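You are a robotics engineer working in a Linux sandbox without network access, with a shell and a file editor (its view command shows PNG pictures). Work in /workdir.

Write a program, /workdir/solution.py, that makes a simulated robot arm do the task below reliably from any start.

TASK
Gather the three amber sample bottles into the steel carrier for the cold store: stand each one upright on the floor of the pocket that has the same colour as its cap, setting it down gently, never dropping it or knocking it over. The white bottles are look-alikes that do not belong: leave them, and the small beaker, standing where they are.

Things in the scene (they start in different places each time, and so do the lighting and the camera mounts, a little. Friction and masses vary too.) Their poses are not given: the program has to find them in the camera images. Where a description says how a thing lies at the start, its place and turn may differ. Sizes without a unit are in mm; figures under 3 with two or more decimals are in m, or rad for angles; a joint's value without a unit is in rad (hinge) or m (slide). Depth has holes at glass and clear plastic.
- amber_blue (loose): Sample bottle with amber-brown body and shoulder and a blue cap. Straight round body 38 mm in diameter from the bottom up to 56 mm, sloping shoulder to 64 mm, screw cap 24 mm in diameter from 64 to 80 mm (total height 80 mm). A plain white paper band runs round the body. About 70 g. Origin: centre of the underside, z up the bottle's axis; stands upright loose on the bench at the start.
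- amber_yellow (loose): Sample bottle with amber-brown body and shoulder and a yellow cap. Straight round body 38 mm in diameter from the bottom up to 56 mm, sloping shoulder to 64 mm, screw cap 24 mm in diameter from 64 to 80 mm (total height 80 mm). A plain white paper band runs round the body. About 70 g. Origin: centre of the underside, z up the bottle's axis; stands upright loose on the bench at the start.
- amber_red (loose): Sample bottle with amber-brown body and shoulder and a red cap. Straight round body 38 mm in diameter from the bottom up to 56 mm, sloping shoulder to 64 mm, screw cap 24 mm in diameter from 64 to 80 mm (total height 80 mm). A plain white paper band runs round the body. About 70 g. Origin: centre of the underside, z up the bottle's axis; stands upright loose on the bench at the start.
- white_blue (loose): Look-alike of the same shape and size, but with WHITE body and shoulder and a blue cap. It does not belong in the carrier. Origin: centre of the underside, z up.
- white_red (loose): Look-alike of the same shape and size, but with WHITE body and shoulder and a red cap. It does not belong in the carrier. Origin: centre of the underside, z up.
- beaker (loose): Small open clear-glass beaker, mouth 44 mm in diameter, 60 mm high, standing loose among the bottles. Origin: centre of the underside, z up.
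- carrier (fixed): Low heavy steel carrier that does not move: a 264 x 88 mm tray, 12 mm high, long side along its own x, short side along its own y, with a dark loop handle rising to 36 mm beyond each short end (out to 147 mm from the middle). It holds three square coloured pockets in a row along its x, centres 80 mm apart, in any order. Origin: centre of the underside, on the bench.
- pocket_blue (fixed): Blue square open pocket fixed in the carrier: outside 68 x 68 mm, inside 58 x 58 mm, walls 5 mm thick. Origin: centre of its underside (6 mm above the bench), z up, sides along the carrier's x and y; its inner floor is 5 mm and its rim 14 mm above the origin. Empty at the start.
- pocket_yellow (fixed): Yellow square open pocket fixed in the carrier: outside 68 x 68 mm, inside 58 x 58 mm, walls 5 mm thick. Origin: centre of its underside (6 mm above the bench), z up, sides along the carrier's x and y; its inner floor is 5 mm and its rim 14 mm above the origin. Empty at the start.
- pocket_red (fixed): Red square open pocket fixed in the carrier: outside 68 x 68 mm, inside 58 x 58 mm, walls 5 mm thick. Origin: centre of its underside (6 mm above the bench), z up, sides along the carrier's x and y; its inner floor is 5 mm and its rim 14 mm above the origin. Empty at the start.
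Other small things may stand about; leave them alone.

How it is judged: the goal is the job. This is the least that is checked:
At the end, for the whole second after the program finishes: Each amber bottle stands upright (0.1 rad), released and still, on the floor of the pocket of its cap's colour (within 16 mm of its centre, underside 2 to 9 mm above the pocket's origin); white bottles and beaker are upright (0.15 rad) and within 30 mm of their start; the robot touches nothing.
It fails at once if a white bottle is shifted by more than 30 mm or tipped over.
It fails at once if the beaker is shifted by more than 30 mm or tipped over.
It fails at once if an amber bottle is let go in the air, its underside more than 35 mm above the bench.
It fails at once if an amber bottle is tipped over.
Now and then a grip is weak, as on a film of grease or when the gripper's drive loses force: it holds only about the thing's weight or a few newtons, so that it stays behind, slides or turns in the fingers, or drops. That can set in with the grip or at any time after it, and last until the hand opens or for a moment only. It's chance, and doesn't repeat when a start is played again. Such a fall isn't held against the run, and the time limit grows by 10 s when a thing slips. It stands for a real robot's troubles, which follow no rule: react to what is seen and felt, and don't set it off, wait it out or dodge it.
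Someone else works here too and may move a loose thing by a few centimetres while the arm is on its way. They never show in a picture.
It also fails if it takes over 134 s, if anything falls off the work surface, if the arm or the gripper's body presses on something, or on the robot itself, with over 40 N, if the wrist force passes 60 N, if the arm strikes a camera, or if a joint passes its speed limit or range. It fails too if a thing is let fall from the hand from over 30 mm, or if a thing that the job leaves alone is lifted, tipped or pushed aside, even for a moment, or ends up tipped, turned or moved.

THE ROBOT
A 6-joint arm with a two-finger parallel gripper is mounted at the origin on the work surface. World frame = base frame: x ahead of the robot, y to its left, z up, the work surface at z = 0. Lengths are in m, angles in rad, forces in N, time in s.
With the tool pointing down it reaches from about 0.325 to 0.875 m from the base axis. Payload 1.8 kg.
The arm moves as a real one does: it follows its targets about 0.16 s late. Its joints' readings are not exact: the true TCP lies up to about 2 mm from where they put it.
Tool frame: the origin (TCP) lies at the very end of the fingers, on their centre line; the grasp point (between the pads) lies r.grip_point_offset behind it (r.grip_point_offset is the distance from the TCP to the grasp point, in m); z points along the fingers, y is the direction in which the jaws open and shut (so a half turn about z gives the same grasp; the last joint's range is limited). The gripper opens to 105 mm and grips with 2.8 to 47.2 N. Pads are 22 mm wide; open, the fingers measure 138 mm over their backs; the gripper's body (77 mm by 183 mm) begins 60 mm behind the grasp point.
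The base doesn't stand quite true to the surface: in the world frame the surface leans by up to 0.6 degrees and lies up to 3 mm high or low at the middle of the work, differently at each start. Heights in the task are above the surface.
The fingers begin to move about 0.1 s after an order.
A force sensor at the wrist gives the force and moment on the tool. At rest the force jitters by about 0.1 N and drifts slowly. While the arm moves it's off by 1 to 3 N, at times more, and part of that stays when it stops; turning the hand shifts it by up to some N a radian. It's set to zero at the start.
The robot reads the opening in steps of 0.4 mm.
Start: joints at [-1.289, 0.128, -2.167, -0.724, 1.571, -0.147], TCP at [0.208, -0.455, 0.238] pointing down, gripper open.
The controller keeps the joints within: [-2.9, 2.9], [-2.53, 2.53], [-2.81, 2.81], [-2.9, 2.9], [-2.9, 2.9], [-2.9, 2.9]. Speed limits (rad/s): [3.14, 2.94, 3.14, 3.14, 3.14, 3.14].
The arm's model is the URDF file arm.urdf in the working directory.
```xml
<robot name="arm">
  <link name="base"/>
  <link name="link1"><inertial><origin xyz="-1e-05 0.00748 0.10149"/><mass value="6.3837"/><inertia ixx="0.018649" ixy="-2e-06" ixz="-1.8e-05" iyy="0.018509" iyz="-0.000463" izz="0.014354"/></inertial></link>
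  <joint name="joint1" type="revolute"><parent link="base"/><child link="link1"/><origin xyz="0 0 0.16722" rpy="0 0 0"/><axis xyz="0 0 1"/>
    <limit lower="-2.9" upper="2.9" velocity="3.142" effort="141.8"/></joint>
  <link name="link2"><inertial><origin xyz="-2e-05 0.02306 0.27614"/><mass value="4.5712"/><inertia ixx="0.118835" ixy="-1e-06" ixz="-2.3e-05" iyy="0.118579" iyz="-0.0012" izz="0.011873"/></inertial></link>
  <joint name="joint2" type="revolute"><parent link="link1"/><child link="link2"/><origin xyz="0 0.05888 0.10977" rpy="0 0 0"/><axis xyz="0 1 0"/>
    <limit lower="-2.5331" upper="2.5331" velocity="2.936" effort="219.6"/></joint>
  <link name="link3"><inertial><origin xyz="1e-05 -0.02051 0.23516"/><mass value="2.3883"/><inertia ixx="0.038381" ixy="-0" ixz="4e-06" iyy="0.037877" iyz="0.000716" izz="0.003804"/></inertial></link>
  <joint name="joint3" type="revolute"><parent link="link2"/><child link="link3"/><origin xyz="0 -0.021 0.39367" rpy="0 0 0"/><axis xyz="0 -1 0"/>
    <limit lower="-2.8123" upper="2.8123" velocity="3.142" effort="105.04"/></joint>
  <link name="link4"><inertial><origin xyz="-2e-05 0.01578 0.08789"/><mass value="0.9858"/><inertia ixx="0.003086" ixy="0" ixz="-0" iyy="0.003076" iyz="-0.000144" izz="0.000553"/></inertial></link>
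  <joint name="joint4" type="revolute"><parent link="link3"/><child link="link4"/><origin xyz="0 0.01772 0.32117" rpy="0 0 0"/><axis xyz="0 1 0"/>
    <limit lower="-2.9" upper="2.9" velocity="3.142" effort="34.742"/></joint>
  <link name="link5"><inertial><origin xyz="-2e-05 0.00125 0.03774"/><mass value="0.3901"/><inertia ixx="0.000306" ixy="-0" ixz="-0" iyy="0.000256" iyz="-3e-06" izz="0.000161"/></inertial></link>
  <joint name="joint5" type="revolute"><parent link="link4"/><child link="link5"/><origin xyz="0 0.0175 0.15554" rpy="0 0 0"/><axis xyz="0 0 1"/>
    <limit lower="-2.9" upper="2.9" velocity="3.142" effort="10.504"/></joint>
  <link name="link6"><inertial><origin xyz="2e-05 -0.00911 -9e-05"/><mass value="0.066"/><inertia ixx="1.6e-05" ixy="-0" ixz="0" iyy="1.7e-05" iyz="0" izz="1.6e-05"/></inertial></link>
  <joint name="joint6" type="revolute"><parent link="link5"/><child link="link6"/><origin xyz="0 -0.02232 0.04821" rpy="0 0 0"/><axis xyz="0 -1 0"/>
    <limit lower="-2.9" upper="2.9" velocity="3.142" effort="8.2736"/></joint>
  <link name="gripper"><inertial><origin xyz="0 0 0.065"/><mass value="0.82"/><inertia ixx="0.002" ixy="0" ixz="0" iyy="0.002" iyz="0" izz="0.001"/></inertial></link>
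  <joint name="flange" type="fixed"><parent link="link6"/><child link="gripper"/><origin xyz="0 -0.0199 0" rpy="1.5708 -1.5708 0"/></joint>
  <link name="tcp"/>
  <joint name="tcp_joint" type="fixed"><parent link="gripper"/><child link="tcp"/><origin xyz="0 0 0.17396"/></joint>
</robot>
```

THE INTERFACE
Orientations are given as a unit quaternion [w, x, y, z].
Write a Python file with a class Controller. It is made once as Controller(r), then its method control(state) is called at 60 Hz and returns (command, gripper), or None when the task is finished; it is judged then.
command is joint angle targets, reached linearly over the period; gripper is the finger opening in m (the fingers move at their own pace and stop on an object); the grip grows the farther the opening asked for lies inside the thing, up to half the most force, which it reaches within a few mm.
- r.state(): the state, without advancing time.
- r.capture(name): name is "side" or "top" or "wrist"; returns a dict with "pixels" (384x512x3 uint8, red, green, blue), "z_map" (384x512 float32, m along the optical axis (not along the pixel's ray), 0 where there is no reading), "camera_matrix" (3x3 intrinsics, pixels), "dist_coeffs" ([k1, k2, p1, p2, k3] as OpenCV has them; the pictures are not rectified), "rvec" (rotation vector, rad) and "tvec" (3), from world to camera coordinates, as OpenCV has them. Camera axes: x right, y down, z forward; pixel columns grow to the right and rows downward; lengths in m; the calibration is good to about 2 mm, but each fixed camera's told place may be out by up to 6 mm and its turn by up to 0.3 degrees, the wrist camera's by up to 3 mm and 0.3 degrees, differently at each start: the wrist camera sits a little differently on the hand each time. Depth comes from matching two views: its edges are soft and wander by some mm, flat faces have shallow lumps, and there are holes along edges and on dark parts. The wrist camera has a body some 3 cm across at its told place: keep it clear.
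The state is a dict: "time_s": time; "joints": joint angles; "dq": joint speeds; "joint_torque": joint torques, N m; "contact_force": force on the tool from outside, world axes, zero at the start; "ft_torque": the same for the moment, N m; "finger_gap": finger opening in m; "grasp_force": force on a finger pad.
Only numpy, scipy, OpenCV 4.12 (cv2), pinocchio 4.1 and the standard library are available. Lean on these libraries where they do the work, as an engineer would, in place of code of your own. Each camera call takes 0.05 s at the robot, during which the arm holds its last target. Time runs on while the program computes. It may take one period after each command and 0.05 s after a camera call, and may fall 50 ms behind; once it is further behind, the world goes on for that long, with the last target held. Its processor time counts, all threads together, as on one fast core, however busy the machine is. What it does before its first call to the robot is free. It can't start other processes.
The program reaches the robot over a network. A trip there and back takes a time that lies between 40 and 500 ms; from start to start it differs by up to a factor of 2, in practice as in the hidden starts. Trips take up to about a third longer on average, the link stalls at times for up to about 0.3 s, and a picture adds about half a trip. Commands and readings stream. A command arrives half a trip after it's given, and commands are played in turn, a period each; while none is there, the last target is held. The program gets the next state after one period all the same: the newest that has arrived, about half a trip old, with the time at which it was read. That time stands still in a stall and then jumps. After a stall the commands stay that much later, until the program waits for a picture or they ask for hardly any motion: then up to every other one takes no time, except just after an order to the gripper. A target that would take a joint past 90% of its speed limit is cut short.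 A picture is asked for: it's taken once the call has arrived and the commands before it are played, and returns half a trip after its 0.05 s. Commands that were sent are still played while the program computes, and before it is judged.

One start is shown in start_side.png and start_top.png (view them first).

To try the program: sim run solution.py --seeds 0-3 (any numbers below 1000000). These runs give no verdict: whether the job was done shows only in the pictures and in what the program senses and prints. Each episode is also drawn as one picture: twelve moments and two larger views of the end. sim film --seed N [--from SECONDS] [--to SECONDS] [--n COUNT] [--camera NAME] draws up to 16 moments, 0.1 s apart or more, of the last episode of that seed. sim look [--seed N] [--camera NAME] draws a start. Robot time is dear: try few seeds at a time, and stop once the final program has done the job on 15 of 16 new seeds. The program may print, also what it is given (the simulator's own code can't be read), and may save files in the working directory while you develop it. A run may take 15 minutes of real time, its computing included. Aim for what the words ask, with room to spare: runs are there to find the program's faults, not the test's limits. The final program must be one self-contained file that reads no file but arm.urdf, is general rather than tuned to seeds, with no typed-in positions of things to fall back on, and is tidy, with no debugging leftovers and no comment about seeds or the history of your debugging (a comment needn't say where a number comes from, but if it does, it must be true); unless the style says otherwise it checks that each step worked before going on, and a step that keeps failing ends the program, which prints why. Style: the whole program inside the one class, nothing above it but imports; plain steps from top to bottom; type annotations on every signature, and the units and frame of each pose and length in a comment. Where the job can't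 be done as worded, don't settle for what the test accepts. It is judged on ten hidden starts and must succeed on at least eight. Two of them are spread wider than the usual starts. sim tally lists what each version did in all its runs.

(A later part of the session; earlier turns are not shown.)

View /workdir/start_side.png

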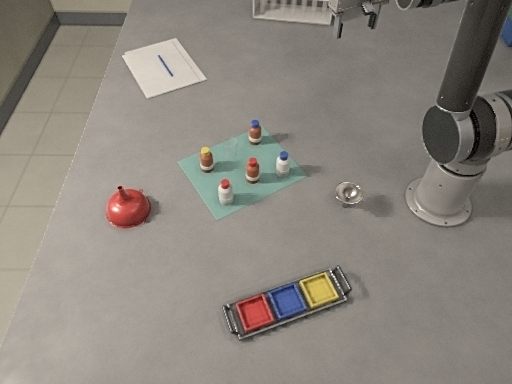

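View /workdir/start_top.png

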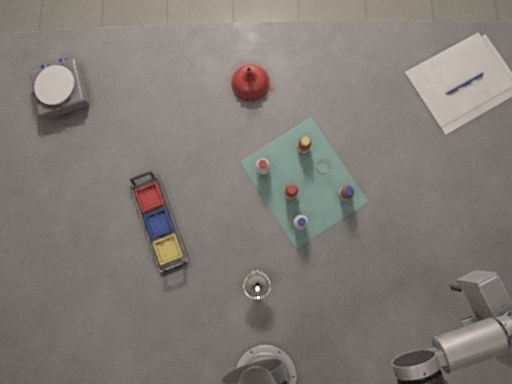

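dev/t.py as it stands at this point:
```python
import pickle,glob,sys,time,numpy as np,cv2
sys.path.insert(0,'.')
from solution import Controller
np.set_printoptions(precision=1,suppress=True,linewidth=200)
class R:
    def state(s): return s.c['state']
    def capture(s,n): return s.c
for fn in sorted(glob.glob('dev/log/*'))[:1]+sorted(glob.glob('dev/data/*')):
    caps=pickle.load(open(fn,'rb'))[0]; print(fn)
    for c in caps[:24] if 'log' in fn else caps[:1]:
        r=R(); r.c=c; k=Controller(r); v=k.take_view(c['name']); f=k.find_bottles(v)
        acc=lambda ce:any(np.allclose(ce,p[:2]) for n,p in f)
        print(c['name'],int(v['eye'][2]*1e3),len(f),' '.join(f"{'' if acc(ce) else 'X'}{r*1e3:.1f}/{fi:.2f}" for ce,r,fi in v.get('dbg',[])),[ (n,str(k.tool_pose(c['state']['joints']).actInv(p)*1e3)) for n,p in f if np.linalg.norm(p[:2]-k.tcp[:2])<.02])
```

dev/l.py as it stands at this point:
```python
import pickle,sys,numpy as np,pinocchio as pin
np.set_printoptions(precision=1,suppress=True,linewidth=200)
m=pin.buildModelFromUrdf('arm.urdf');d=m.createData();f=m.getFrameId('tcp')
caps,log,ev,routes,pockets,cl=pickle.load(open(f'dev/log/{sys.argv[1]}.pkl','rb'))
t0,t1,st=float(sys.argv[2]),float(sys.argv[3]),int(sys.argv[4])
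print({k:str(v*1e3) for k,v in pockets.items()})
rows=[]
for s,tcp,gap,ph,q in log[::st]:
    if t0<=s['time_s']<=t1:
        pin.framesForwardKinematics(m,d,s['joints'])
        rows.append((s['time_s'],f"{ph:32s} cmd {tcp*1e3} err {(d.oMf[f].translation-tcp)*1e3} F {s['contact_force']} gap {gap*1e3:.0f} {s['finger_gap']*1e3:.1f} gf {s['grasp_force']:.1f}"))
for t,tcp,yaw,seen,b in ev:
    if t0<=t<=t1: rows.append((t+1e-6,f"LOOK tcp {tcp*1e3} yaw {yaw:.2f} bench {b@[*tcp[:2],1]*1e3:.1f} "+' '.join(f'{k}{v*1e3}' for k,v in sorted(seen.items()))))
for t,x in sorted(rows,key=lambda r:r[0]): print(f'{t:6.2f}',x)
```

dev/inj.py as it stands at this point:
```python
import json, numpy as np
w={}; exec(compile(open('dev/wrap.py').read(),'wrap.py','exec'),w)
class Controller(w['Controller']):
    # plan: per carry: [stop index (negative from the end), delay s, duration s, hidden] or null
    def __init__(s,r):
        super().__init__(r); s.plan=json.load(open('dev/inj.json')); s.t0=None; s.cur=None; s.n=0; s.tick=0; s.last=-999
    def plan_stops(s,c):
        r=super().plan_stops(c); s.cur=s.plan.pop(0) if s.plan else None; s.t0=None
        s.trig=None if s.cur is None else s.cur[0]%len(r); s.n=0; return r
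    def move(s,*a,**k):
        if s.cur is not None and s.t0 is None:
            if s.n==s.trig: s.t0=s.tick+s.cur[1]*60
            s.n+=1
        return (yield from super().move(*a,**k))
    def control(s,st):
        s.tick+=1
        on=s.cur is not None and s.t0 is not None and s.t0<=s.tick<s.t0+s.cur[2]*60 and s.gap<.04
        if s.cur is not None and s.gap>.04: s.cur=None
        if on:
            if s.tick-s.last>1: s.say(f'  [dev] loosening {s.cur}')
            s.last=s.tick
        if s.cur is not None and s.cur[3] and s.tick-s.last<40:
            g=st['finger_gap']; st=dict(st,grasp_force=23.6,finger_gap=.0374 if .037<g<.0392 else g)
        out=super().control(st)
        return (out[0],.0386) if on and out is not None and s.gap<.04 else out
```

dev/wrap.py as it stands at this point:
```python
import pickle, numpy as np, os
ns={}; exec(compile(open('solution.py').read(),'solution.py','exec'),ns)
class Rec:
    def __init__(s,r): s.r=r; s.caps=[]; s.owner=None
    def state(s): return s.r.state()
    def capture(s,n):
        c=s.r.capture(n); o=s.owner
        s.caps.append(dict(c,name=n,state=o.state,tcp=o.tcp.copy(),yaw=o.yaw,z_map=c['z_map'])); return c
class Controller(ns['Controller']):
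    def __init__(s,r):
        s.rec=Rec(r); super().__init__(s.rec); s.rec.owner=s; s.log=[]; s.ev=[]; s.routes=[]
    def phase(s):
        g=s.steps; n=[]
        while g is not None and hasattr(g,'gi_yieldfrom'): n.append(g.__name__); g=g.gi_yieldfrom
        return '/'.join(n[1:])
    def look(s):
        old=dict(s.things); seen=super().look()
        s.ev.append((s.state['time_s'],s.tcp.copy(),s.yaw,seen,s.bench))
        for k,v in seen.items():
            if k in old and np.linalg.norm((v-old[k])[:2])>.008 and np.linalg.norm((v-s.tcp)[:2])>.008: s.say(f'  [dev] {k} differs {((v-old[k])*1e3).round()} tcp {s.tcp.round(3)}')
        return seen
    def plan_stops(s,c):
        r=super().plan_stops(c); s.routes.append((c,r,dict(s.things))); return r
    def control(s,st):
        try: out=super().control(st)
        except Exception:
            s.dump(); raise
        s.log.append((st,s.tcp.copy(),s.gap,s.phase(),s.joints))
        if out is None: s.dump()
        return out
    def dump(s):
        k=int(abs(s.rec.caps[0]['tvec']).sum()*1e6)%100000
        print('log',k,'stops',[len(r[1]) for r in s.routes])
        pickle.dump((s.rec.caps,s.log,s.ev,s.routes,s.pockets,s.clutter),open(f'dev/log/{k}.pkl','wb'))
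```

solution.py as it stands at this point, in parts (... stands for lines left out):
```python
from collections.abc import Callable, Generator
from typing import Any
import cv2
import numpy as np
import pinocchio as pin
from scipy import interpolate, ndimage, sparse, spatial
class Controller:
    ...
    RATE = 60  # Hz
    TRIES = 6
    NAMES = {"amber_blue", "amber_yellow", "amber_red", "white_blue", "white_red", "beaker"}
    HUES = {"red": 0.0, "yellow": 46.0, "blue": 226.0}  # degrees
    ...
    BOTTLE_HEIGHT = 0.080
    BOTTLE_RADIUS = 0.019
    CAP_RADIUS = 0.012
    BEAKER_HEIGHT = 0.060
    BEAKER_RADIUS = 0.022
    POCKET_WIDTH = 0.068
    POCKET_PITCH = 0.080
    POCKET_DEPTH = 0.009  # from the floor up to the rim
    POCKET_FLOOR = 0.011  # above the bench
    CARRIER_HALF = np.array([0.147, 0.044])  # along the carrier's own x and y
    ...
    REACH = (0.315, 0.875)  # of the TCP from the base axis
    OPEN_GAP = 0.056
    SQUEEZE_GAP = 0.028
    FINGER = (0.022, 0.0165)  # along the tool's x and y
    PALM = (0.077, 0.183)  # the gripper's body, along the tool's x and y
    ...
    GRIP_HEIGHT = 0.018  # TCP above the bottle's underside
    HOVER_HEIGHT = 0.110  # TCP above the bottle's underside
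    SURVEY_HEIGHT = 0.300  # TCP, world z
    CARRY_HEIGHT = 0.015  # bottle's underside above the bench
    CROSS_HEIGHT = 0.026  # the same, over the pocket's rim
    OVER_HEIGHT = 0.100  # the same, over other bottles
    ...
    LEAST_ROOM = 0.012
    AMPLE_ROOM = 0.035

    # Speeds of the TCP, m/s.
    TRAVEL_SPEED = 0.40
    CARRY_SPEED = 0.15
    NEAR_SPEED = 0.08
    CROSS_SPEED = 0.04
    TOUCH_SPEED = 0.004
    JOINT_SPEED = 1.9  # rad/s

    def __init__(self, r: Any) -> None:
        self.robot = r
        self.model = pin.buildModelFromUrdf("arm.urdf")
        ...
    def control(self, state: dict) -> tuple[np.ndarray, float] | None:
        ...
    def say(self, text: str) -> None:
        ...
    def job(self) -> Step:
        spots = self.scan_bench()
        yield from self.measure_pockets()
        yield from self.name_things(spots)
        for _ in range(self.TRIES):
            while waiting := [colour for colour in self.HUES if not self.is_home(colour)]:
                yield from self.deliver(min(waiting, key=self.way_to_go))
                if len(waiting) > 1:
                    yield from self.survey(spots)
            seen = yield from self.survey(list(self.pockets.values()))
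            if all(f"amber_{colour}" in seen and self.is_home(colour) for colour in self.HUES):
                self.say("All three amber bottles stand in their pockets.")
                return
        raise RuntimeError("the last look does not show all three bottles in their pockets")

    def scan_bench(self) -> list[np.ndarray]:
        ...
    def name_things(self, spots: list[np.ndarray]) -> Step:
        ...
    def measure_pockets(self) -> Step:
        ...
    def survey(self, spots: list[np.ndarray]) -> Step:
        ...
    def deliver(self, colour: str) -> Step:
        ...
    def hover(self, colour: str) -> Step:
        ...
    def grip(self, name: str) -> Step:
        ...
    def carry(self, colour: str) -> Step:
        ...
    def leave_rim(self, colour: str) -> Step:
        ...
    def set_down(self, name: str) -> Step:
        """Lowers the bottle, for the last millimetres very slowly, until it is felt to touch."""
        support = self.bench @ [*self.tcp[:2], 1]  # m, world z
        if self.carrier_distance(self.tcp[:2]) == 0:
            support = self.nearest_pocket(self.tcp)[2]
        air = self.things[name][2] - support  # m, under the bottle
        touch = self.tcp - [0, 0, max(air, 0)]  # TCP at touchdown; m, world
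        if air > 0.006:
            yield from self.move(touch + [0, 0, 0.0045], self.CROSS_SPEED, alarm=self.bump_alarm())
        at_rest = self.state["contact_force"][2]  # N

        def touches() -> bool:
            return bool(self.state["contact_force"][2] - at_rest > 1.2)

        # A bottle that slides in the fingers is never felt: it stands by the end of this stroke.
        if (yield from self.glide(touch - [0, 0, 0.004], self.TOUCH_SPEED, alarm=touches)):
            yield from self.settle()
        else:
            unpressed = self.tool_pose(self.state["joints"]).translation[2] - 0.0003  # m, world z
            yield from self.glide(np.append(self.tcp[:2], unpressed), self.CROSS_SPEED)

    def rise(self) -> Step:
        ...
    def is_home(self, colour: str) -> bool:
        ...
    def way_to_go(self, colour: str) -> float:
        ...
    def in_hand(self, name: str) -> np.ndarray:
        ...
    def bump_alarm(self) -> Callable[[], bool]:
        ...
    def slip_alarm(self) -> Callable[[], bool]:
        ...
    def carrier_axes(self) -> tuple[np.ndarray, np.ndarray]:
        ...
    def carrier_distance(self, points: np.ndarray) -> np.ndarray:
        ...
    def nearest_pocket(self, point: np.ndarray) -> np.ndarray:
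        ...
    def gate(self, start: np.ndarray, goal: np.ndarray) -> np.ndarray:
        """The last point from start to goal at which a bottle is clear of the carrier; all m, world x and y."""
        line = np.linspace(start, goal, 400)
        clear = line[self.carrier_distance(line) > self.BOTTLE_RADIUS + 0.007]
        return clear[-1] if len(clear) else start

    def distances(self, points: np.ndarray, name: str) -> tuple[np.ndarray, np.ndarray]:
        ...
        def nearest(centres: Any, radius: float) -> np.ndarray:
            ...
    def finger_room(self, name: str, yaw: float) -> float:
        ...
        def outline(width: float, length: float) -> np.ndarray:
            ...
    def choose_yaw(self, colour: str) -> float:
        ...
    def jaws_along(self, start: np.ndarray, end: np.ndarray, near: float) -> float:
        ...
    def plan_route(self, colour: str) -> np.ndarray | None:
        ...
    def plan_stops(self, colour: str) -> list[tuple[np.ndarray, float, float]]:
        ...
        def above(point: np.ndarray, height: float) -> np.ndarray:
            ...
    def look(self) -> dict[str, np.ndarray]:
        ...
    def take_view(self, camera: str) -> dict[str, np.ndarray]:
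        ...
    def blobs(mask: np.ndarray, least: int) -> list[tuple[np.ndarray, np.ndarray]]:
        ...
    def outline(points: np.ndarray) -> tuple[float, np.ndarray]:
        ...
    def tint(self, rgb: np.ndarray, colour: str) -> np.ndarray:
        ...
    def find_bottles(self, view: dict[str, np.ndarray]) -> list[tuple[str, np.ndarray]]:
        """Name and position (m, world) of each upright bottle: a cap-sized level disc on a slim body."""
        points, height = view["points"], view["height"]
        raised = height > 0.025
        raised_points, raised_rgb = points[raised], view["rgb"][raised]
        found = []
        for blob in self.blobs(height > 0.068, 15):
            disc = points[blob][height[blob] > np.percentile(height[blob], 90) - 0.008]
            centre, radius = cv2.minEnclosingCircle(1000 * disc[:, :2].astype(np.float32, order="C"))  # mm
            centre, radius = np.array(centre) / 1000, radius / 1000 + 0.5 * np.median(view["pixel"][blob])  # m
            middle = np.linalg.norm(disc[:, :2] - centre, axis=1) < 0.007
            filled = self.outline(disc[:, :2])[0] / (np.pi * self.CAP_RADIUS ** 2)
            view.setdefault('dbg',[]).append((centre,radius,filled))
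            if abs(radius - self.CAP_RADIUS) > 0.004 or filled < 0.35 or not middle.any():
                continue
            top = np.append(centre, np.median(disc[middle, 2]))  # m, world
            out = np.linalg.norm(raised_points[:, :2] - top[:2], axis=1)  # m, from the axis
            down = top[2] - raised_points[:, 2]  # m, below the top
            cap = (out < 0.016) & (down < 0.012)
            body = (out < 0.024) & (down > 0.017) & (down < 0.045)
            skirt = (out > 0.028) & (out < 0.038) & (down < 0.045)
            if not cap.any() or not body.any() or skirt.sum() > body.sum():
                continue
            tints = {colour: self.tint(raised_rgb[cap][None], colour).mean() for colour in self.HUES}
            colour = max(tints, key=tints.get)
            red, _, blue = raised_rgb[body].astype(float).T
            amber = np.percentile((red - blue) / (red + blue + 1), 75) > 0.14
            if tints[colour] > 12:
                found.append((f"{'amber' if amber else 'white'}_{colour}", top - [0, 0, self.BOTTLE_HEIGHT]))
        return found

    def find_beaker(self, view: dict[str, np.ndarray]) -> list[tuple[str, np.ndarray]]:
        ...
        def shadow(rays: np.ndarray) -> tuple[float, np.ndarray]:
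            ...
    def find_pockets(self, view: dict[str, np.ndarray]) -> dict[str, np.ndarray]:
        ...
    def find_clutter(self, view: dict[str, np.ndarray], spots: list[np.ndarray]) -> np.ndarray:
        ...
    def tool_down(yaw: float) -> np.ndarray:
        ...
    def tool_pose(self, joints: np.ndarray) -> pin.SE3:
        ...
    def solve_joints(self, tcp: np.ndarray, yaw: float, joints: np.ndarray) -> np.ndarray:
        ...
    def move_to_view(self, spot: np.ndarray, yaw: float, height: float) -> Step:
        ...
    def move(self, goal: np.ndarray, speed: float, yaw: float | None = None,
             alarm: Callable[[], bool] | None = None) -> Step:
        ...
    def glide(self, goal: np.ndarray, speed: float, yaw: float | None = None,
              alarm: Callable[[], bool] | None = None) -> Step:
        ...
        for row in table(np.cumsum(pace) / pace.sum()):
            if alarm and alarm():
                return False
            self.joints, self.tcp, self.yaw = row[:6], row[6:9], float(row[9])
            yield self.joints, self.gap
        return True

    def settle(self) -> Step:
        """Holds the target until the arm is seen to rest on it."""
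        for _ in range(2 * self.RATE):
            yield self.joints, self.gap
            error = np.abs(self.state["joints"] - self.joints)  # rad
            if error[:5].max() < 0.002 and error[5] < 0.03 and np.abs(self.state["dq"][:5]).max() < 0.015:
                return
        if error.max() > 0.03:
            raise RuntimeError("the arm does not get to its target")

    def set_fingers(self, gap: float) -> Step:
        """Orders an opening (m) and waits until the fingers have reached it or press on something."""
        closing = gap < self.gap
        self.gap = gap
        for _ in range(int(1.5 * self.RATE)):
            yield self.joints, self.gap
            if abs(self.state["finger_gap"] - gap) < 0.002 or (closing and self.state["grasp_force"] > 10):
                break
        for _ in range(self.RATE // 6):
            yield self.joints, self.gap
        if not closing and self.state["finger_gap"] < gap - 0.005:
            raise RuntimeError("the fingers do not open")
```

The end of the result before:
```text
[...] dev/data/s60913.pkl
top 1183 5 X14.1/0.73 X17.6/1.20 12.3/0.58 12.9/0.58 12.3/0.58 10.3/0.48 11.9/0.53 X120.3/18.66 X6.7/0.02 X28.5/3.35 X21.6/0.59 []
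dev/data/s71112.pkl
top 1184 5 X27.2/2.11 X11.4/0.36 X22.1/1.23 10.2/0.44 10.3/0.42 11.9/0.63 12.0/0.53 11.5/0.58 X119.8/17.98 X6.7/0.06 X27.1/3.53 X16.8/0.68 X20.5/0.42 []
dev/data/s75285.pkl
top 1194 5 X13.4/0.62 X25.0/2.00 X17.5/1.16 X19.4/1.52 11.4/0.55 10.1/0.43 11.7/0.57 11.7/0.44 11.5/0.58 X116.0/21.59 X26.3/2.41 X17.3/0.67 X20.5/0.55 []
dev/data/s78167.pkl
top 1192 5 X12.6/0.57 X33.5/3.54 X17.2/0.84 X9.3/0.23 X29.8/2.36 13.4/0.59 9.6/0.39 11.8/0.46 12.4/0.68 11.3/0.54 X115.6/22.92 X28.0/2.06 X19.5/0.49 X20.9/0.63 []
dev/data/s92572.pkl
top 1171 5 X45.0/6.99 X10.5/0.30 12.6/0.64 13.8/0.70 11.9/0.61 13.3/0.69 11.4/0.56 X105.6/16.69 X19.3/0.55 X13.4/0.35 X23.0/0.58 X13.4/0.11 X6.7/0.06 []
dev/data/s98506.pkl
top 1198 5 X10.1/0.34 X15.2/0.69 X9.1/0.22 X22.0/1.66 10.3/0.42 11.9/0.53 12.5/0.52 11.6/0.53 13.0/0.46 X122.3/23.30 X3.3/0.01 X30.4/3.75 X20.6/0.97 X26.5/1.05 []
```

```bash
cd /workdir; python3 - <<'E'
exec(open('dev/ed.py').read())
rep('            centre, radius = cv2.minEnclosingCircle','            top = np.append(centre','''            centre, radius = cv2.minEnclosingCircle(1000 * disc[:, :2].astype(np.float32, order="C"))  # mm
            centre, radius = np.array(centre) / 1000, radius / 1000  # m
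            middle = np.linalg.norm(disc[:, :2] - centre, axis=1) < 0.007
            filled = self.outline(disc[:, :2])[0] / (np.pi * self.CAP_RADIUS ** 2)
            tolerance = 0.0025 + np.median(view["pixel"][blob])  # m
            if abs(radius - self.CAP_RADIUS) > tolerance or filled < 0.3 or not middle.any():
                continue
''')
sub('''        spots = self.scan_bench()
        yield from self.measure_pockets()
        yield from self.name_things(spots)
''','''        spots = self.scan_bench()  # m, world
        yield from self.measure_pockets()
        yield from self.name_things(spots)
''')
sub('''                    yield from self.survey(spots)
''','''                    yield from self.survey([spot for spot in self.things.values()
                                            if self.carrier_distance(spot[:2]) > 0])
''')
save()
s=open('dev/wrap.py').read()
s=s.replace('''    def dump(s):
''','''    def say(s,t):
        super().say(t); k=int(abs(s.rec.caps[0]['tvec']).sum()*1e6)%100000
        if 'firmly' in t or 'not' in t: pickle.dump((s.rec.caps[-2:],s.log[-500:],s.ev,s.routes,s.pockets,s.clutter),open(f'dev/log/{k}_{int(s.state["time_s"])}.pkl','wb'))
    def dump(s):
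''')
open('dev/wrap.py','w').write(s)
E
python3 dev/t.py | grep top | cut -c1-12 | tr '\n' ' ';  sim run dev/inj.py --seeds 4
```

```text
top 1189 5   top 1189 5   top 1193 5   top 1194 5   top 1189 5   top 1176 5   top 1193 5   top 1179 5   top 1183 5   top 1183 5   top 1184 5   top 1194 5   top 1192 5   top 1171 5   top 1198 5   seed 4: ran (94.89 s, 0.63 s of it while the program computed)
  peaks (forces smoothed over 0.04 s; joint_speed as a share of its limit): {'wrist_N': 27.48, 'joint_speed': 0.59}
  printed:
      15.0 s    [dev] loosening [1, 0.4, 99, True]
      16.8 s  amber_red is not held firmly (slid 25 mm, leaned -2 mm, grip 0 N); setting it down.
      24.7 s    [dev] loosening [-1, 0.1, 99, True]
      27.5 s  amber_red is not held firmly (slid 25 mm, leaned -1 mm, grip 5 N); setting it down.
      42.5 s  amber_red stands in its pocket, 1 mm off centre.
      54.2 s    [dev] loosening [-1, 0.3, 99, False]
      56.7 s  amber_yellow is not held firmly (slid 30 mm, leaned -2 mm, grip 5 N); setting it down.
      73.1 s  amber_yellow stands in its pocket, 1 mm off centre.
      86.4 s    [dev] loosening [-1, 0.9, 99, True]
      88.2 s  amber_blue is not held firmly (slid 16 mm, leaned 5 mm, grip 0 N); setting it down.
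      91.7 s  amber_blue stands in its pocket, 6 mm off centre.
      93.4 s  All three amber bottles stand in their pockets.
    log 57192 stops [3, 3, 2, 3, 3, 4]
seed 4 drawn, picture: /workdir/pics/film_22_4.png
1 run
```

```bash
cd /workdir; python3 dev/l.py 57192 24.4 33 9 | cut -c1-170;python3 dev/l.py 57192 54 59 9 | cut -c1-170;python3 dev/l.py 57192 69 73 6 | cut -c1-170; sim film --seed 4 --from 24.5 --to 31 --n 12 --camera wrist
```

View /workdir/pics/part_2_4.png

```text
{'red': '[ 458.2 -152.6   13.8]', 'yellow': '[ 606.  -218.6   13.3]', 'blue': '[ 532.  -185.6   13.7]'}
 24.60 LOOK tcp [476.1 -83.9  57.2] yaw -0.26 bench 2.7 amber_red[476.4 -83.6  28. ]
 24.63 deliver/carry/move/move/glide    cmd [476.1 -83.9  57.2] err [-0.2  0.1  0. ] F [ 0.6 -0.3 -1. ] gap 28 37.2 gf 23.6
 24.78 deliver/carry/move/move/glide    cmd [475.6 -85.8  57.3] err [ 0.3  1.9 -0. ] F [ 0.7 -0.4 -0.9] gap 28 37.4 gf 23.6
 24.93 deliver/carry/move/move/glide    cmd [474.2 -91.3  57.3] err [ 1.7  7.3 -0.1] F [ 0.7 -0.4 -1. ] gap 28 37.4 gf 23.6
 25.08 deliver/carry/move/move/glide    cmd [472.7 -97.1  57.4] err [ 2.8 10.7 -0.1] F [ 0.9 -0.6 -0.2] gap 28 37.4 gf 23.6
 25.23 deliver/carry/move/move/glide    cmd [ 471.2 -102.8   57.4] err [ 3.3 11.2 -0.2] F [1.3 0.4 0.3] gap 28 37.4 gf 23.6
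 25.38 deliver/carry/move/move/settle   cmd [ 470.9 -104.1   57.5] err [3.6 8.8 0.2] F [ 4.9 13.6 20.3] gap 28 37.4 gf 23.6
 25.53 deliver/carry/move/move/settle   cmd [ 470.9 -104.1   57.5] err [1.7 2.6 0.6] F [1.4 0.6 2.7] gap 28 37.4 gf 23.6
 25.68 deliver/carry/move/move/settle   cmd [ 470.9 -104.1   57.5] err [1.3 0.6 0.7] F [ 3.3  6.9 13.7] gap 28 37.4 gf 23.6
 25.83 deliver/carry/move/move/settle   cmd [ 470.9 -104.1   57.5] err [1.3 0.6 0.7] F [ 3.4  7.  13.6] gap 28 37.4 gf 23.6
 25.98 deliver/carry/move/move/settle   cmd [ 470.9 -104.1   57.5] err [1.3 0.6 0.7] F [ 3.3  6.9 13.8] gap 28 37.4 gf 23.6
 26.13 deliver/carry/move/move/settle   cmd [ 470.9 -104.1   57.5] err [1.3 0.6 0.7] F [ 3.3  7.  13.7] gap 28 37.4 gf 23.6
 26.28 deliver/carry/move/move/settle   cmd [ 470.9 -104.1   57.5] err [1.3 0.6 0.7] F [ 3.4  7.  13.7] gap 28 37.4 gf 23.6
 26.43 deliver/carry/move/move/settle   cmd [ 470.9 -104.1   57.5] err [1.3 0.6 0.7] F [ 3.4  6.9 13.6] gap 28 37.4 gf 23.6
 26.58 deliver/carry/move/move/settle   cmd [ 470.9 -104.1   57.5] err [1.3 0.6 0.7] F [ 3.5  7.  13.7] gap 28 37.4 gf 23.6
 26.73 deliver/carry/move/move/settle   cmd [ 470.9 -104.1   57.5] err [1.3 0.6 0.7] F [ 3.3  7.  13.8] gap 28 37.4 gf 23.6
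 26.88 deliver/carry/move/move/settle   cmd [ 470.9 -104.1   57.5] err [1.3 0.6 0.7] F [ 3.3  6.8 13.8] gap 28 37.4 gf 23.6
 27.03 deliver/carry/move/move/settle   cmd [ 470.9 -104.1   57.5] err [1.3 0.6 0.7] F [ 3.3  7.  13.7] gap 28 37.4 gf 23.6
 27.18 deliver/carry/move/move/settle   cmd [ 470.9 -104.1   57.5] err [1.3 0.6 0.7] F [ 3.5  7.  13.8] gap 28 37.4 gf 23.6
 27.52 LOOK tcp [ 470.9 -104.1   57.5] yaw -0.26 bench 2.7 amber_red[ 470.7 -107.7    4. ]
 27.57 deliver/leave_rim/move/move/glide cmd [ 470.9 -104.1   57.5] err [1.2 0.6 0.7] F [ 3.5  6.9 13.7] gap 28 37.4 gf 23.6
 27.73 deliver/leave_rim/move/move/glide cmd [ 471.5 -101.8   57.5] err [ 0.6 -1.8  0.7] F [ 3.3  6.8 13.8] gap 28 37.4 gf 23.6
 27.88 deliver/leave_rim/move/move/glide cmd [472.9 -96.3  57.5] err [-0.8 -7.2  0.7] F [ 3.4  7.  13.7] gap 28 37.4 gf 23.6
 28.02 deliver/leave_rim/move/move/glide cmd [474.4 -90.6  57.5] err [ -2.3 -12.9   0.7] F [ 3.4  7.  13.8] gap 28 37.4 gf 23.6
 28.17 deliver/leave_rim/move/move/glide cmd [475.8 -85.3  57.5] err [ -3.5 -16.2   0.4] F [ 0.9 -0.   0.1] gap 28 37.4 gf 23.6
 28.32 deliver/leave_rim/move/move/glide cmd [476.3 -83.5  57.5] err [ -2.5 -10.9   0.4] F [ 0.8 -1.6  0.3] gap 28 37.4 gf 23.6
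 28.48 deliver/leave_rim/move/move/settle cmd [476.3 -83.4  57.5] err [-1.7 -3.6 -0.1] F [ 0.7 -0.5  0.1] gap 28 37.4 gf 23.6
 28.62 deliver/leave_rim/move/move/settle cmd [476.3 -83.4  57.5] err [-1.2 -0.2 -0.2] F [ 0.7 -0.6  0.3] gap 28 37.4 gf 23.6
 28.77 deliver/leave_rim/move/move/settle cmd [476.3 -83.4  57.5] err [-1.2  0.2 -0.2] F [ 0.7 -0.8  0.1] gap 28 37.4 gf 23.6
 28.93 deliver/leave_rim/move/move/settle cmd [476.3 -83.4  57.5] err [-1.2  0.2 -0.2] F [ 0.6 -0.8  0.2] gap 28 37.4 gf 23.6
 29.07 deliver/leave_rim/move/move/settle cmd [476.3 -83.4  57.5] err [-1.2  0.3 -0.2] F [ 0.7 -0.9  0.3] gap 28 37.4 gf 23.6
 29.23 deliver/leave_rim/move/move/settle cmd [476.3 -83.4  57.5] err [-1.1  0.3 -0.2] F [-0.  -0.8 -0.1] gap 28 37.4 gf 23.6
 29.54 LOOK tcp [476.3 -83.4  57.5] yaw -0.26 bench 2.7 amber_red[478.4 -84.5   2. ]
 29.61 deliver/set_down/glide           cmd [476.3 -83.4  57.5] err [ 0.1 -0.   0.4] F [ 0.7 -0.5  0.1] gap 28 37.4 gf 23.6
 29.76 deliver/set_down/glide           cmd [476.3 -83.4  57.1] err [ 0.1 -0.1  0.7] F [ 0.5 -0.7 -0. ] gap 28 37.4 gf 23.6
 29.90 deliver/set_down/glide           cmd [476.3 -83.4  56.5] err [ 0.1 -0.1  1.3] F [ 0.6 -0.6 -0. ] gap 28 37.4 gf 23.6
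 30.06 deliver/set_down/glide           cmd [476.3 -83.4  55.9] err [ 0.1 -0.1  1.7] F [ 0.8 -0.6 -0.1] gap 28 37.4 gf 23.6
 30.21 deliver/set_down/glide           cmd [476.3 -83.4  55.6] err [-0.6  0.1  0.5] F [ 1.  -0.6  0. ] gap 28 37.4 gf 23.6
 30.35 deliver/set_down/glide           cmd [476.3 -83.4  56.2] err [-1.1  0.3 -1.4] F [ 0.9 -0.2 -0.2] gap 28 37.4 gf 23.6
 30.51 deliver/set_fingers              cmd [476.3 -83.4  56.4] err [-0.8  0.2 -1.5] F [ 0.9 -0.2  0.2] gap 56 37.4 gf 23.6
 30.66 deliver/set_fingers              cmd [476.3 -83.4  56.4] err [-0.7  0.2 -1.4] F [ 0.8 -0.2 -0.2] gap 56 38.7 gf 0.0
 30.81 deliver/set_fingers              cmd [476.3 -83.4  56.4] err [-0.7  0.2 -1.4] F [ 0.7 -0.3 -0.1] gap 56 46.2 gf 0.0
 30.96 deliver/set_fingers              cmd [476.3 -83.4  56.4] err [-0.7  0.2 -1.4] F [ 0.8 -0.3 -0.1] gap 56 55.6 gf 0.0
 31.32 LOOK tcp [476.3 -83.4  56.4] yaw -0.26 bench 2.7 amber_red[477.9 -84.9   2.1]
 31.35 deliver/grip/move/move/glide     cmd [476.3 -83.4  56.4] err [-0.4  0.1 -1.1] F [ 1.  -0.4 -0.2] gap 56 56.0 gf 0.0
 31.50 deliver/grip/move/move/glide     cmd [476.5 -83.6  53.3] err [-0.4  0.2  2.3] F [ 0.8 -0.2 -0.1] gap 56 56.0 gf 0.0
 31.65 deliver/grip/move/move/glide     cmd [477.1 -84.2  42.8] err [-0.8  0.7 13.5] F [ 0.6 -0.3 -0.1] gap 56 56.0 gf 0.0
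 31.79 deliver/grip/move/move/glide     cmd [477.7 -84.8  33.5] err [ 0.6  0.6 24. ] F [ 0.3 -0.3  0.3] gap 56 56.0 gf 0.0
 31.94 deliver/grip/move/move/glide     cmd [477.9 -84.9  31.8] err [ 1.2  0.5 15.5] F [ 1.1 -1.1  0. ] gap 56 56.0 gf 0.0
 32.10 deliver/grip/move/move/settle    cmd [477.9 -84.9  31.8] err [-0.9  1.2  1.3] F [ 1.  -0.9 -0.6] gap 56 56.0 gf 0.0
 32.25 deliver/grip/move/move/settle    cmd [477.9 -84.9  31.8] err [-0.5  1.  -0.8] F [ 0.9 -0.5  0.1] gap 56 56.0 gf 0.0
 32.51 LOOK tcp [477.9 -84.9  31.8] yaw -0.26 bench 3.4 amber_red[478.  -83.6   2. ]
 32.63 deliver/grip/set_fingers         cmd [477.9 -84.9  31.8] err [-0.1  0.9 -0.5] F [ 0.7 -0.2 -0.3] gap 28 56.0 gf 0.0
 32.78 deliver/grip/set_fingers         cmd [477.9 -84.9  31.8] err [-0.1  0.9 -0.5] F [ 0.7 -0.4 -0.1] gap 28 53.0 gf 0.0
 32.93 deliver/grip/set_fingers         cmd [477.9 -84.9  31.8] err [-0.1  0.9 -0.5] F [ 0.7 -0.4 -0.2] gap 28 37.2 gf 23.6
{'red': '[ 458.2 -152.6   13.8]', 'yellow': '[ 606.  -218.6   13.3]', 'blue': '[ 532.  -185.6   13.7]'}
 54.12 deliver/carry/move/move/glide    cmd [ 609.5 -146.3   45.9] err [0.5 3.2 1. ] F [ 1.1 -0.3 -0.9] gap 28 37.2 gf 23.6
 54.27 deliver/carry/move/move/glide    cmd [ 609.2 -152.2   45.9] err [0.9 9.  1. ] F [ 1.3  0.  -0.9] gap 28 37.2 gf 23.6
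 54.42 deliver/carry/move/move/glide    cmd [ 608.9 -158.1   46. ] err [ 1.2 11.6  1.4] F [ 1.3 -0.4 -0.2] gap 28 37.2 gf 23.6
 54.58 deliver/carry/move/move/settle   cmd [ 608.9 -158.8   46. ] err [1.3 6.2 2.3] F [ 1.4  0.5 -0.6] gap 28 38.7 gf 0.1
 54.73 deliver/carry/move/move/settle   cmd [ 608.9 -158.8   46. ] err [3.  2.2 3.4] F [ 2.4  9.6 12. ] gap 28 38.7 gf 5.2
 54.88 deliver/carry/move/move/settle   cmd [ 608.9 -158.8   46. ] err [3.4 1.5 3.8] F [ 2.6  9.4 12.2] gap 28 38.7 gf 5.3
 55.02 deliver/carry/move/move/settle   cmd [ 608.9 -158.8   46. ] err [3.4 1.5 3.8] F [ 2.8  9.3 11.8] gap 28 38.7 gf 5.3
 55.17 deliver/carry/move/move/settle   cmd [ 608.9 -158.8   46. ] err [3.4 1.5 3.8] F [ 2.7  9.1 11.9] gap 28 38.7 gf 5.2
 55.33 deliver/carry/move/move/settle   cmd [ 608.9 -158.8   46. ] err [3.4 1.5 3.8] F [ 2.7  9.3 11.9] gap 28 38.7 gf 5.2
 55.48 deliver/carry/move/move/settle   cmd [ 608.9 -158.8   46. ] err [3.4 1.5 3.8] F [ 2.8  9.3 11.9] gap 28 38.7 gf 5.2
 55.62 deliver/carry/move/move/settle   cmd [ 608.9 -158.8   46. ] err [3.4 1.5 3.8] F [ 2.7  9.3 11.8] gap 28 38.7 gf 5.2
 55.77 deliver/carry/move/move/settle   cmd [ 608.9 -158.8   46. ] err [3.4 1.5 3.8] F [ 2.5  9.3 11.8] gap 28 38.7 gf 5.2
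 55.92 deliver/carry/move/move/settle   cmd [ 608.9 -158.8   46. ] err [3.4 1.5 3.8] F [ 2.6  9.5 12.1] gap 28 38.7 gf 5.2
 56.08 deliver/carry/move/move/settle   cmd [ 608.9 -158.8   46. ] err [3.4 1.5 3.8] F [ 2.7  9.4 11.8] gap 28 38.7 gf 5.2
 56.23 deliver/carry/move/move/settle   cmd [ 608.9 -158.8   46. ] err [3.4 1.5 3.8] F [ 2.7  9.4 11.7] gap 28 38.7 gf 5.2
 56.38 deliver/carry/move/move/settle   cmd [ 608.9 -158.8   46. ] err [3.4 1.5 3.8] F [ 2.8  9.3 11.7] gap 28 38.7 gf 5.2
 56.68 LOOK tcp [ 608.9 -158.8   46. ] yaw -0.05 bench 1.7 amber_yellow[ 612.4 -158.6    2.1]
 56.75 deliver/leave_rim/move/move/glide cmd [ 608.9 -158.7   46. ] err [3.4 1.4 3.8] F [ 2.6  9.1 11.8] gap 28 38.7 gf 5.2
 56.90 deliver/leave_rim/move/move/glide cmd [ 609.  -155.7   46. ] err [ 3.3 -1.6  3.8] F [ 2.7  9.2 12. ] gap 28 38.7 gf 5.2
 57.05 deliver/leave_rim/move/move/glide cmd [ 609.3 -149.8   46. ] err [ 3.  -7.5  3.8] F [ 2.6  9.2 11.8] gap 28 38.7 gf 5.2
 57.20 deliver/leave_rim/move/move/glide cmd [ 609.6 -144.6   46. ] err [  2.8 -12.7   3.8] F [ 2.6  9.2 12. ] gap 28 38.7 gf 5.2
 57.35 deliver/leave_rim/move/move/glide cmd [ 609.6 -143.5   46. ] err [  2.7 -12.7   3.6] F [1.  2.1 2.9] gap 28 38.7 gf 1.4
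 57.50 deliver/leave_rim/move/move/settle cmd [ 609.6 -143.5   46. ] err [ 1.8 -8.2  2.2] F [ 1.4 -1.5  0.6] gap 28 38.7 gf 0.1
 57.65 deliver/leave_rim/move/move/settle cmd [ 609.6 -143.5   46. ] err [ 0.2 -3.1  0.3] F [ 0.8 -0.8 -0.3] gap 28 38.7 gf 0.1
 57.80 deliver/leave_rim/move/move/settle cmd [ 609.6 -143.5   46. ] err [-0.3 -0.9 -0.4] F [ 1.5 -0.6  0.2] gap 28 38.7 gf 0.1
 57.95 deliver/leave_rim/move/move/settle cmd [ 609.6 -143.5   46. ] err [-0.3 -0.2 -0.4] F [ 1.5 -0.8  0.1] gap 28 38.7 gf 0.1
 58.23 LOOK tcp [ 609.6 -143.5   46. ] yaw -0.05 bench 1.7 amber_yellow[ 612.8 -143.5    1. ]
 58.33 deliver/set_down/glide           cmd [ 609.6 -143.5   45.9] err [-0.1  0.1 -0.1] F [ 1.4 -0.7 -0. ] gap 28 38.7 gf 0.1
 58.48 deliver/set_down/glide           cmd [ 609.6 -143.5   45.5] err [-0.   0.1  0.4] F [ 1.1 -0.6 -0.2] gap 28 38.7 gf 0.1
 58.63 deliver/set_down/glide           cmd [ 609.6 -143.5   44.9] err [0.  0.  1.1] F [ 1.2 -0.7  0. ] gap 28 38.7 gf 0.1
 58.78 deliver/set_down/glide           cmd [ 609.6 -143.5   44.3] err [ 0.2 -0.2  1.9] F [ 1.1 -0.5  0.2] gap 28 38.7 gf 0.0
 58.92 deliver/set_down/glide           cmd [ 609.6 -143.5   43.7] err [ 0.2 -0.2  1.9] F [ 1.  -0.4  0.2] gap 28 38.7 gf 0.0
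{'red': '[ 458.2 -152.6   13.8]', 'yellow': '[ 606.  -218.6   13.3]', 'blue': '[ 532.  -185.6   13.7]'}
 69.09 deliver/set_down/glide           cmd [ 606.  -218.6   46. ] err [-0.2  0.2  0.7] F [ 0.7 -0.2 -0.8] gap 28 37.6 gf 23.6
 69.19 deliver/set_down/glide           cmd [ 606.  -218.6   45.6] err [ 0.6 -0.2  1.7] F [ 1.1 -0.9 -0.5] gap 28 37.6 gf 23.6
 69.29 deliver/set_down/glide           cmd [ 606.  -218.6   45.2] err [ 0.7 -0.3  2.3] F [ 0.9 -0.4 -0.5] gap 28 37.6 gf 23.6
 69.39 deliver/set_down/glide           cmd [ 606.  -218.6   44.8] err [ 0.8 -0.3  2.7] F [ 1.2 -0.3 -0.6] gap 28 37.6 gf 23.6
 69.49 deliver/set_down/glide           cmd [ 606.  -218.6   44.4] err [ 0.6 -0.2  2. ] F [ 1.2 -0.5 -0.6] gap 28 37.6 gf 23.6
 69.59 deliver/set_down/glide           cmd [ 606.  -218.6   44. ] err [ 0.4 -0.1  1.5] F [ 1.2 -1.  -0.7] gap 28 37.6 gf 23.6
 69.70 deliver/set_down/glide           cmd [ 606.  -218.6   43.6] err [ 0.4 -0.1  1.4] F [ 1.  -0.6 -0.8] gap 28 37.6 gf 23.6
 69.80 deliver/set_down/glide           cmd [ 606.  -218.6   43.2] err [ 0.4 -0.1  1.4] F [ 1.1 -0.4 -0.5] gap 28 37.6 gf 23.6
 69.89 deliver/set_down/glide           cmd [ 606.  -218.6   42.8] err [ 0.3 -0.1  1.4] F [ 1.2 -0.4 -0.7] gap 28 37.6 gf 23.6
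 69.99 deliver/set_down/glide           cmd [ 606.  -218.6   42.4] err [ 0.3 -0.1  1.4] F [ 1.2 -0.7 -0.4] gap 28 37.6 gf 23.6
 70.09 deliver/set_down/glide           cmd [ 606.  -218.6   42. ] err [ 0.3 -0.1  1.4] F [ 1.1 -0.5 -0.6] gap 28 37.6 gf 23.6
 70.20 deliver/set_down/glide           cmd [ 606.  -218.6   41.6] err [ 0.3 -0.   1.3] F [ 1.  -0.6 -0.7] gap 28 37.6 gf 23.6
 70.29 deliver/set_down/glide           cmd [ 606.  -218.6   41.2] err [ 0.2 -0.   1.4] F [ 0.9 -0.4 -0.7] gap 28 37.6 gf 23.6
 70.39 deliver/set_down/glide           cmd [ 606.  -218.6   40.8] err [ 0.2 -0.   1.3] F [ 1.2 -0.7 -0.6] gap 28 37.6 gf 23.6
 70.48 deliver/set_down/glide           cmd [ 606.  -218.6   40.4] err [ 0.2 -0.   1.3] F [ 1.1 -0.3 -0.6] gap 28 37.6 gf 23.6
 70.59 deliver/set_down/glide           cmd [ 606.  -218.6   40.1] err [ 0.3 -0.   1.3] F [0.5 0.1 1.7] gap 28 37.6 gf 23.6
 70.70 deliver/set_down/glide           cmd [ 606.  -218.6   40.4] err [ 0.5 -0.1  1. ] F [-0.3  0.3  4.3] gap 28 37.6 gf 23.6
 70.80 deliver/set_down/glide           cmd [ 606.  -218.6   41. ] err [ 0.7 -0.2  0.4] F [-1.   0.3  7.5] gap 28 37.6 gf 23.6
 70.88 deliver/set_down/glide           cmd [ 606.  -218.6   41.2] err [ 0.7 -0.3  0.2] F [-1.   0.6  7.5] gap 28 37.6 gf 23.6
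 70.99 deliver/set_fingers              cmd [ 606.  -218.6   41.2] err [ 0.7 -0.3  0.2] F [-1.   0.5  7.5] gap 56 37.6 gf 23.6
 71.09 deliver/set_fingers              cmd [ 606.  -218.6   41.2] err [ 0.7 -0.3  0.2] F [-1.   0.7  7.6] gap 56 37.6 gf 23.6
 71.19 deliver/set_fingers              cmd [ 606.  -218.6   41.2] err [ 0.5 -0.2 -0. ] F [ 0.6 -0.3 -0.6] gap 56 41.7 gf 0.0
 71.27 deliver/set_fingers              cmd [ 606.  -218.6   41.2] err [ 0.6 -0.2  0.1] F [ 1.  -0.8 -0.1] gap 56 51.9 gf 0.0
 71.39 deliver/set_fingers              cmd [ 606.  -218.6   41.2] err [ 0.6 -0.2  0. ] F [ 1.1 -0.3  0.1] gap 56 55.6 gf 0.0
 71.49 deliver/set_fingers              cmd [ 606.  -218.6   41.2] err [ 0.6 -0.2  0.1] F [ 1.1 -0.4  0.3] gap 56 56.0 gf 0.0
 71.60 deliver/rise/move/move/glide     cmd [ 606.  -218.6   41.2] err [ 0.6 -0.2 -0. ] F [ 0.9 -0.4  0.1] gap 56 56.0 gf 0.0
 71.69 deliver/rise/move/move/glide     cmd [ 606.  -218.6   43.3] err [ 0.6 -0.2 -2. ] F [ 1.  -0.4  0.1] gap 56 56.0 gf 0.0
 71.79 deliver/rise/move/move/glide     cmd [ 606.  -218.6   51.2] err [  0.3  -0.  -10.4] F [ 0.7 -0.4  0. ] gap 56 56.0 gf 0.0
 71.88 deliver/rise/move/move/glide     cmd [ 606.  -218.6   64.7] err [  0.    0.1 -24.1] F [ 0.5 -0.3  0.4] gap 56 56.0 gf 0.0
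 72.00 deliver/rise/move/move/glide     cmd [ 606.  -218.6   79.5] err [ -1.2   0.7 -39.4] F [ 1.  -0.9 -0.8] gap 56 56.0 gf 0.0
 72.09 deliver/rise/move/move/glide     cmd [ 606.  -218.6   94.4] err [ -1.4   0.8 -48.3] F [ 0.8 -0.7 -0.9] gap 56 56.0 gf 0.0
 72.19 deliver/rise/move/move/glide     cmd [ 606.  -218.6  108.6] err [ -0.3   0.3 -47.7] F [ 0.5 -1.3 -1.1] gap 56 56.0 gf 0.0
 72.28 deliver/rise/move/move/glide     cmd [ 606.  -218.6  118.8] err [  0.2  -0.  -42.4] F [0.1 0.4 0.1] gap 56 56.0 gf 0.0
 72.39 deliver/rise/move/move/glide     cmd [ 606.  -218.6  122.5] err [ -0.8   0.5 -30.3] F [ 0.9 -0.9 -0.9] gap 56 56.0 gf 0.0
 72.49 deliver/rise/move/move/glide     cmd [ 606.  -218.6  122.8] err [ -1.7   0.9 -17.3] F [ 2.2 -0.4 -0.2] gap 56 56.0 gf 0.0
 72.59 deliver/rise/move/move/settle    cmd [ 606.  -218.6  122.8] err [-0.8  0.5 -5.7] F [1.1 0.5 0.7] gap 56 56.0 gf 0.0
 72.68 deliver/rise/move/move/settle    cmd [ 606.  -218.6  122.8] err [-0.1  0.2 -0.5] F [ 1.3 -0.8  0.8] gap 56 56.0 gf 0.0
 72.79 deliver/rise/move/move/settle    cmd [ 606.  -218.6  122.8] err [-0.4  0.3 -0.3] F [ 1.  -0.5 -0.1] gap 56 56.0 gf 0.0
picture: /workdir/pics/part_2_4.png
```

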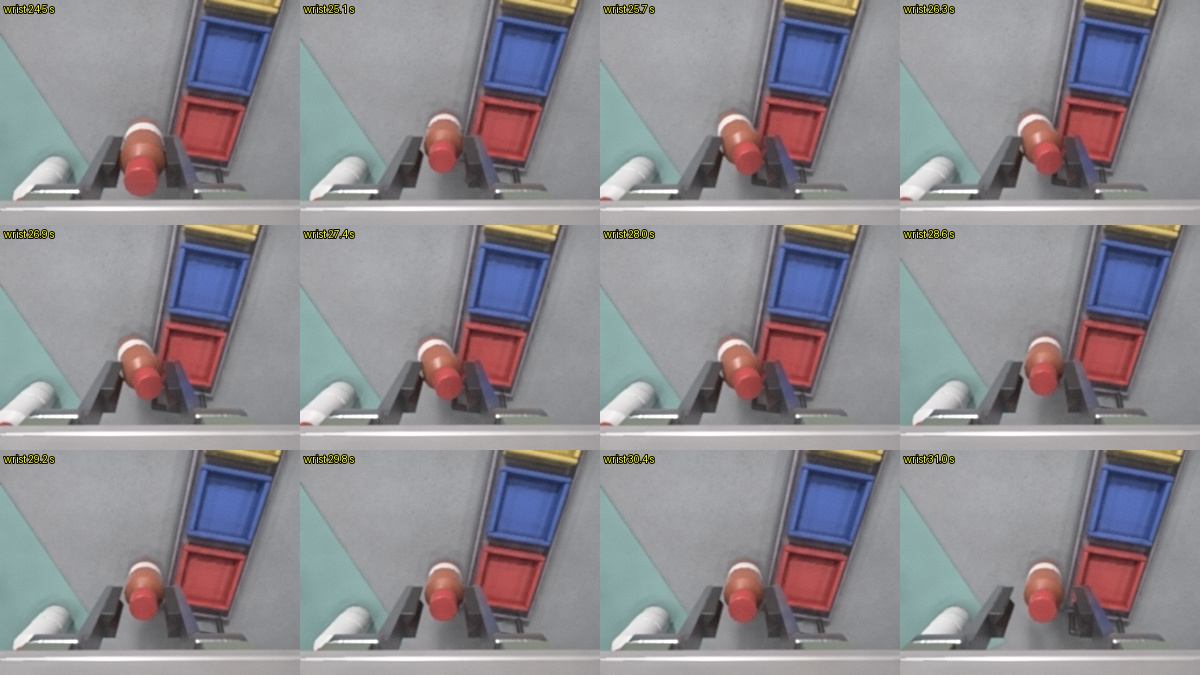

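```bash
cd /workdir; python3 - <<'E'
exec(open('dev/ed.py').read())
sub('CROSS_SPEED = 0.04','CROSS_SPEED = 0.03')
sub('self.BOTTLE_RADIUS + 0.007]','self.BOTTLE_RADIUS + 0.009]')
sub('.translation[2] - 0.0003','.translation[2]')
rep('    def settle','    def set_fingers','''    def settle(self) -> Step:
        """Holds the target until the arm is seen to rest on it, or to stay just short of it."""
        for period in range(3 * self.RATE):
            yield self.joints, self.gap
            error = np.abs(self.state["joints"] - self.joints)  # rad
            allowed = 0.002 if period < self.RATE else 0.02  # rad
            if error[:5].max() < allowed and error[5] < 0.03 and np.abs(self.state["dq"][:5]).max() < 0.015:
                return
        raise RuntimeError("the arm does not get to its target")

''')
save()
E
sim run dev/wrap.py --seeds 5-12 | grep -v -e drawn -e printed
```

```text
seed 5: ran (85.53 s, 0.72 s of it while the program computed)
  peaks (forces smoothed over 0.04 s; joint_speed as a share of its limit): {'wrist_N': 59.26, 'joint_speed': 0.58}
      26.7 s  amber_red stands in its pocket, 2 mm off centre.
      47.2 s  amber_blue stands in its pocket, 1 mm off centre.
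      64.7 s  amber_yellow is not held firmly (slid 2 mm, leaned -1 mm, grip 24 N); setting it down.
      69.7 s  The hand met something on its way down to amber_yellow.
      82.1 s  amber_yellow stands in its pocket, 2 mm off centre.
      84.0 s  All three amber bottles stand in their pockets.
    log 35669 stops [3, 4, 6, 3]
seed 6: ran (74.78 s, 0.71 s of it while the program computed)
  peaks (forces smoothed over 0.04 s; joint_speed as a share of its limit): {'wrist_N': 9.54, 'joint_speed': 0.59}
      25.8 s  amber_blue stands in its pocket, 3 mm off centre.
      48.6 s  amber_yellow stands in its pocket, 2 mm off centre.
      71.4 s  amber_red stands in its pocket, 1 mm off centre.
      73.2 s  All three amber bottles stand in their pockets.
    log 79154 stops [3, 6, 5]
seed 7: ran (78.12 s, 0.62 s of it while the program computed)
  peaks (forces smoothed over 0.04 s; joint_speed as a share of its limit): {'wrist_N': 9.92, 'joint_speed': 0.59}
      29.3 s  amber_yellow stands in its pocket, 1 mm off centre.
      53.8 s  amber_blue stands in its pocket, 2 mm off centre.
      74.6 s  amber_red stands in its pocket, 1 mm off centre.
      76.6 s  All three amber bottles stand in their pockets.
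    log 28658 stops [5, 6, 4]
seed 8: ran (84.94 s, 0.75 s of it while the program computed)
  peaks (forces smoothed over 0.04 s; joint_speed as a share of its limit): {'wrist_N': 10.64, 'joint_speed': 0.59}
      28.6 s  amber_blue stands in its pocket, 1 mm off centre.
      53.5 s  amber_red stands in its pocket, 1 mm off centre.
      81.3 s  amber_yellow stands in its pocket, 1 mm off centre.
      83.4 s  All three amber bottles stand in their pockets.
    log 87338 stops [4, 6, 6]
seed 9: ran (88.94 s, 0.64 s of it while the program computed)
  peaks (forces smoothed over 0.04 s; joint_speed as a share of its limit): {'wrist_N': 9.5, 'joint_speed': 0.58}
      30.9 s  amber_red stands in its pocket, 1 mm off centre.
      59.0 s  amber_yellow stands in its pocket, 1 mm off centre.
      85.5 s  amber_blue stands in its pocket, 1 mm off centre.
      87.4 s  All three amber bottles stand in their pockets.
    log 68154 stops [4, 7, 7]
seed 10: ran (82.18 s, 0.76 s of it while the program computed)
  peaks (forces smoothed over 0.04 s; joint_speed as a share of its limit): {'wrist_N': 10.16, 'joint_speed': 0.59}
      27.8 s  amber_red stands in its pocket, 2 mm off centre.
      53.1 s  amber_blue stands in its pocket, 2 mm off centre.
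      78.9 s  amber_yellow stands in its pocket, 2 mm off centre.
      80.6 s  All three amber bottles stand in their pockets.
    log 89085 stops [4, 6, 6]
seed 11: ran (79.04 s, 0.65 s of it while the program computed)
  peaks (forces smoothed over 0.04 s; joint_speed as a share of its limit): {'wrist_N': 10.25, 'joint_speed': 0.58}
      27.1 s  amber_blue stands in its pocket, 2 mm off centre.
      51.4 s  amber_yellow stands in its pocket, 2 mm off centre.
      75.7 s  amber_red stands in its pocket, 2 mm off centre.
      77.6 s  All three amber bottles stand in their pockets.
    log 61639 stops [4, 6, 6]
seed 12: ran (90.02 s, 0.71 s of it while the program computed)
  peaks (forces smoothed over 0.04 s; joint_speed as a share of its limit): {'wrist_N': 11.35, 'joint_speed': 0.58}
      32.5 s  amber_blue stands in its pocket, 1 mm off centre.
      57.4 s  amber_yellow stands in its pocket, 1 mm off centre.
      71.4 s    [dev] amber_red differs [-124.  260.  -22.] tcp [0.494 0.175 0.035]
      71.4 s  amber_red is not held firmly (slid 21 mm, leaned -17 mm, grip 24 N); setting it down.
      86.7 s  amber_red stands in its pocket, 2 mm off centre.
      88.5 s  All three amber bottles stand in their pockets.
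    log 50219 stops [6, 6, 6, 3]
8 run
```

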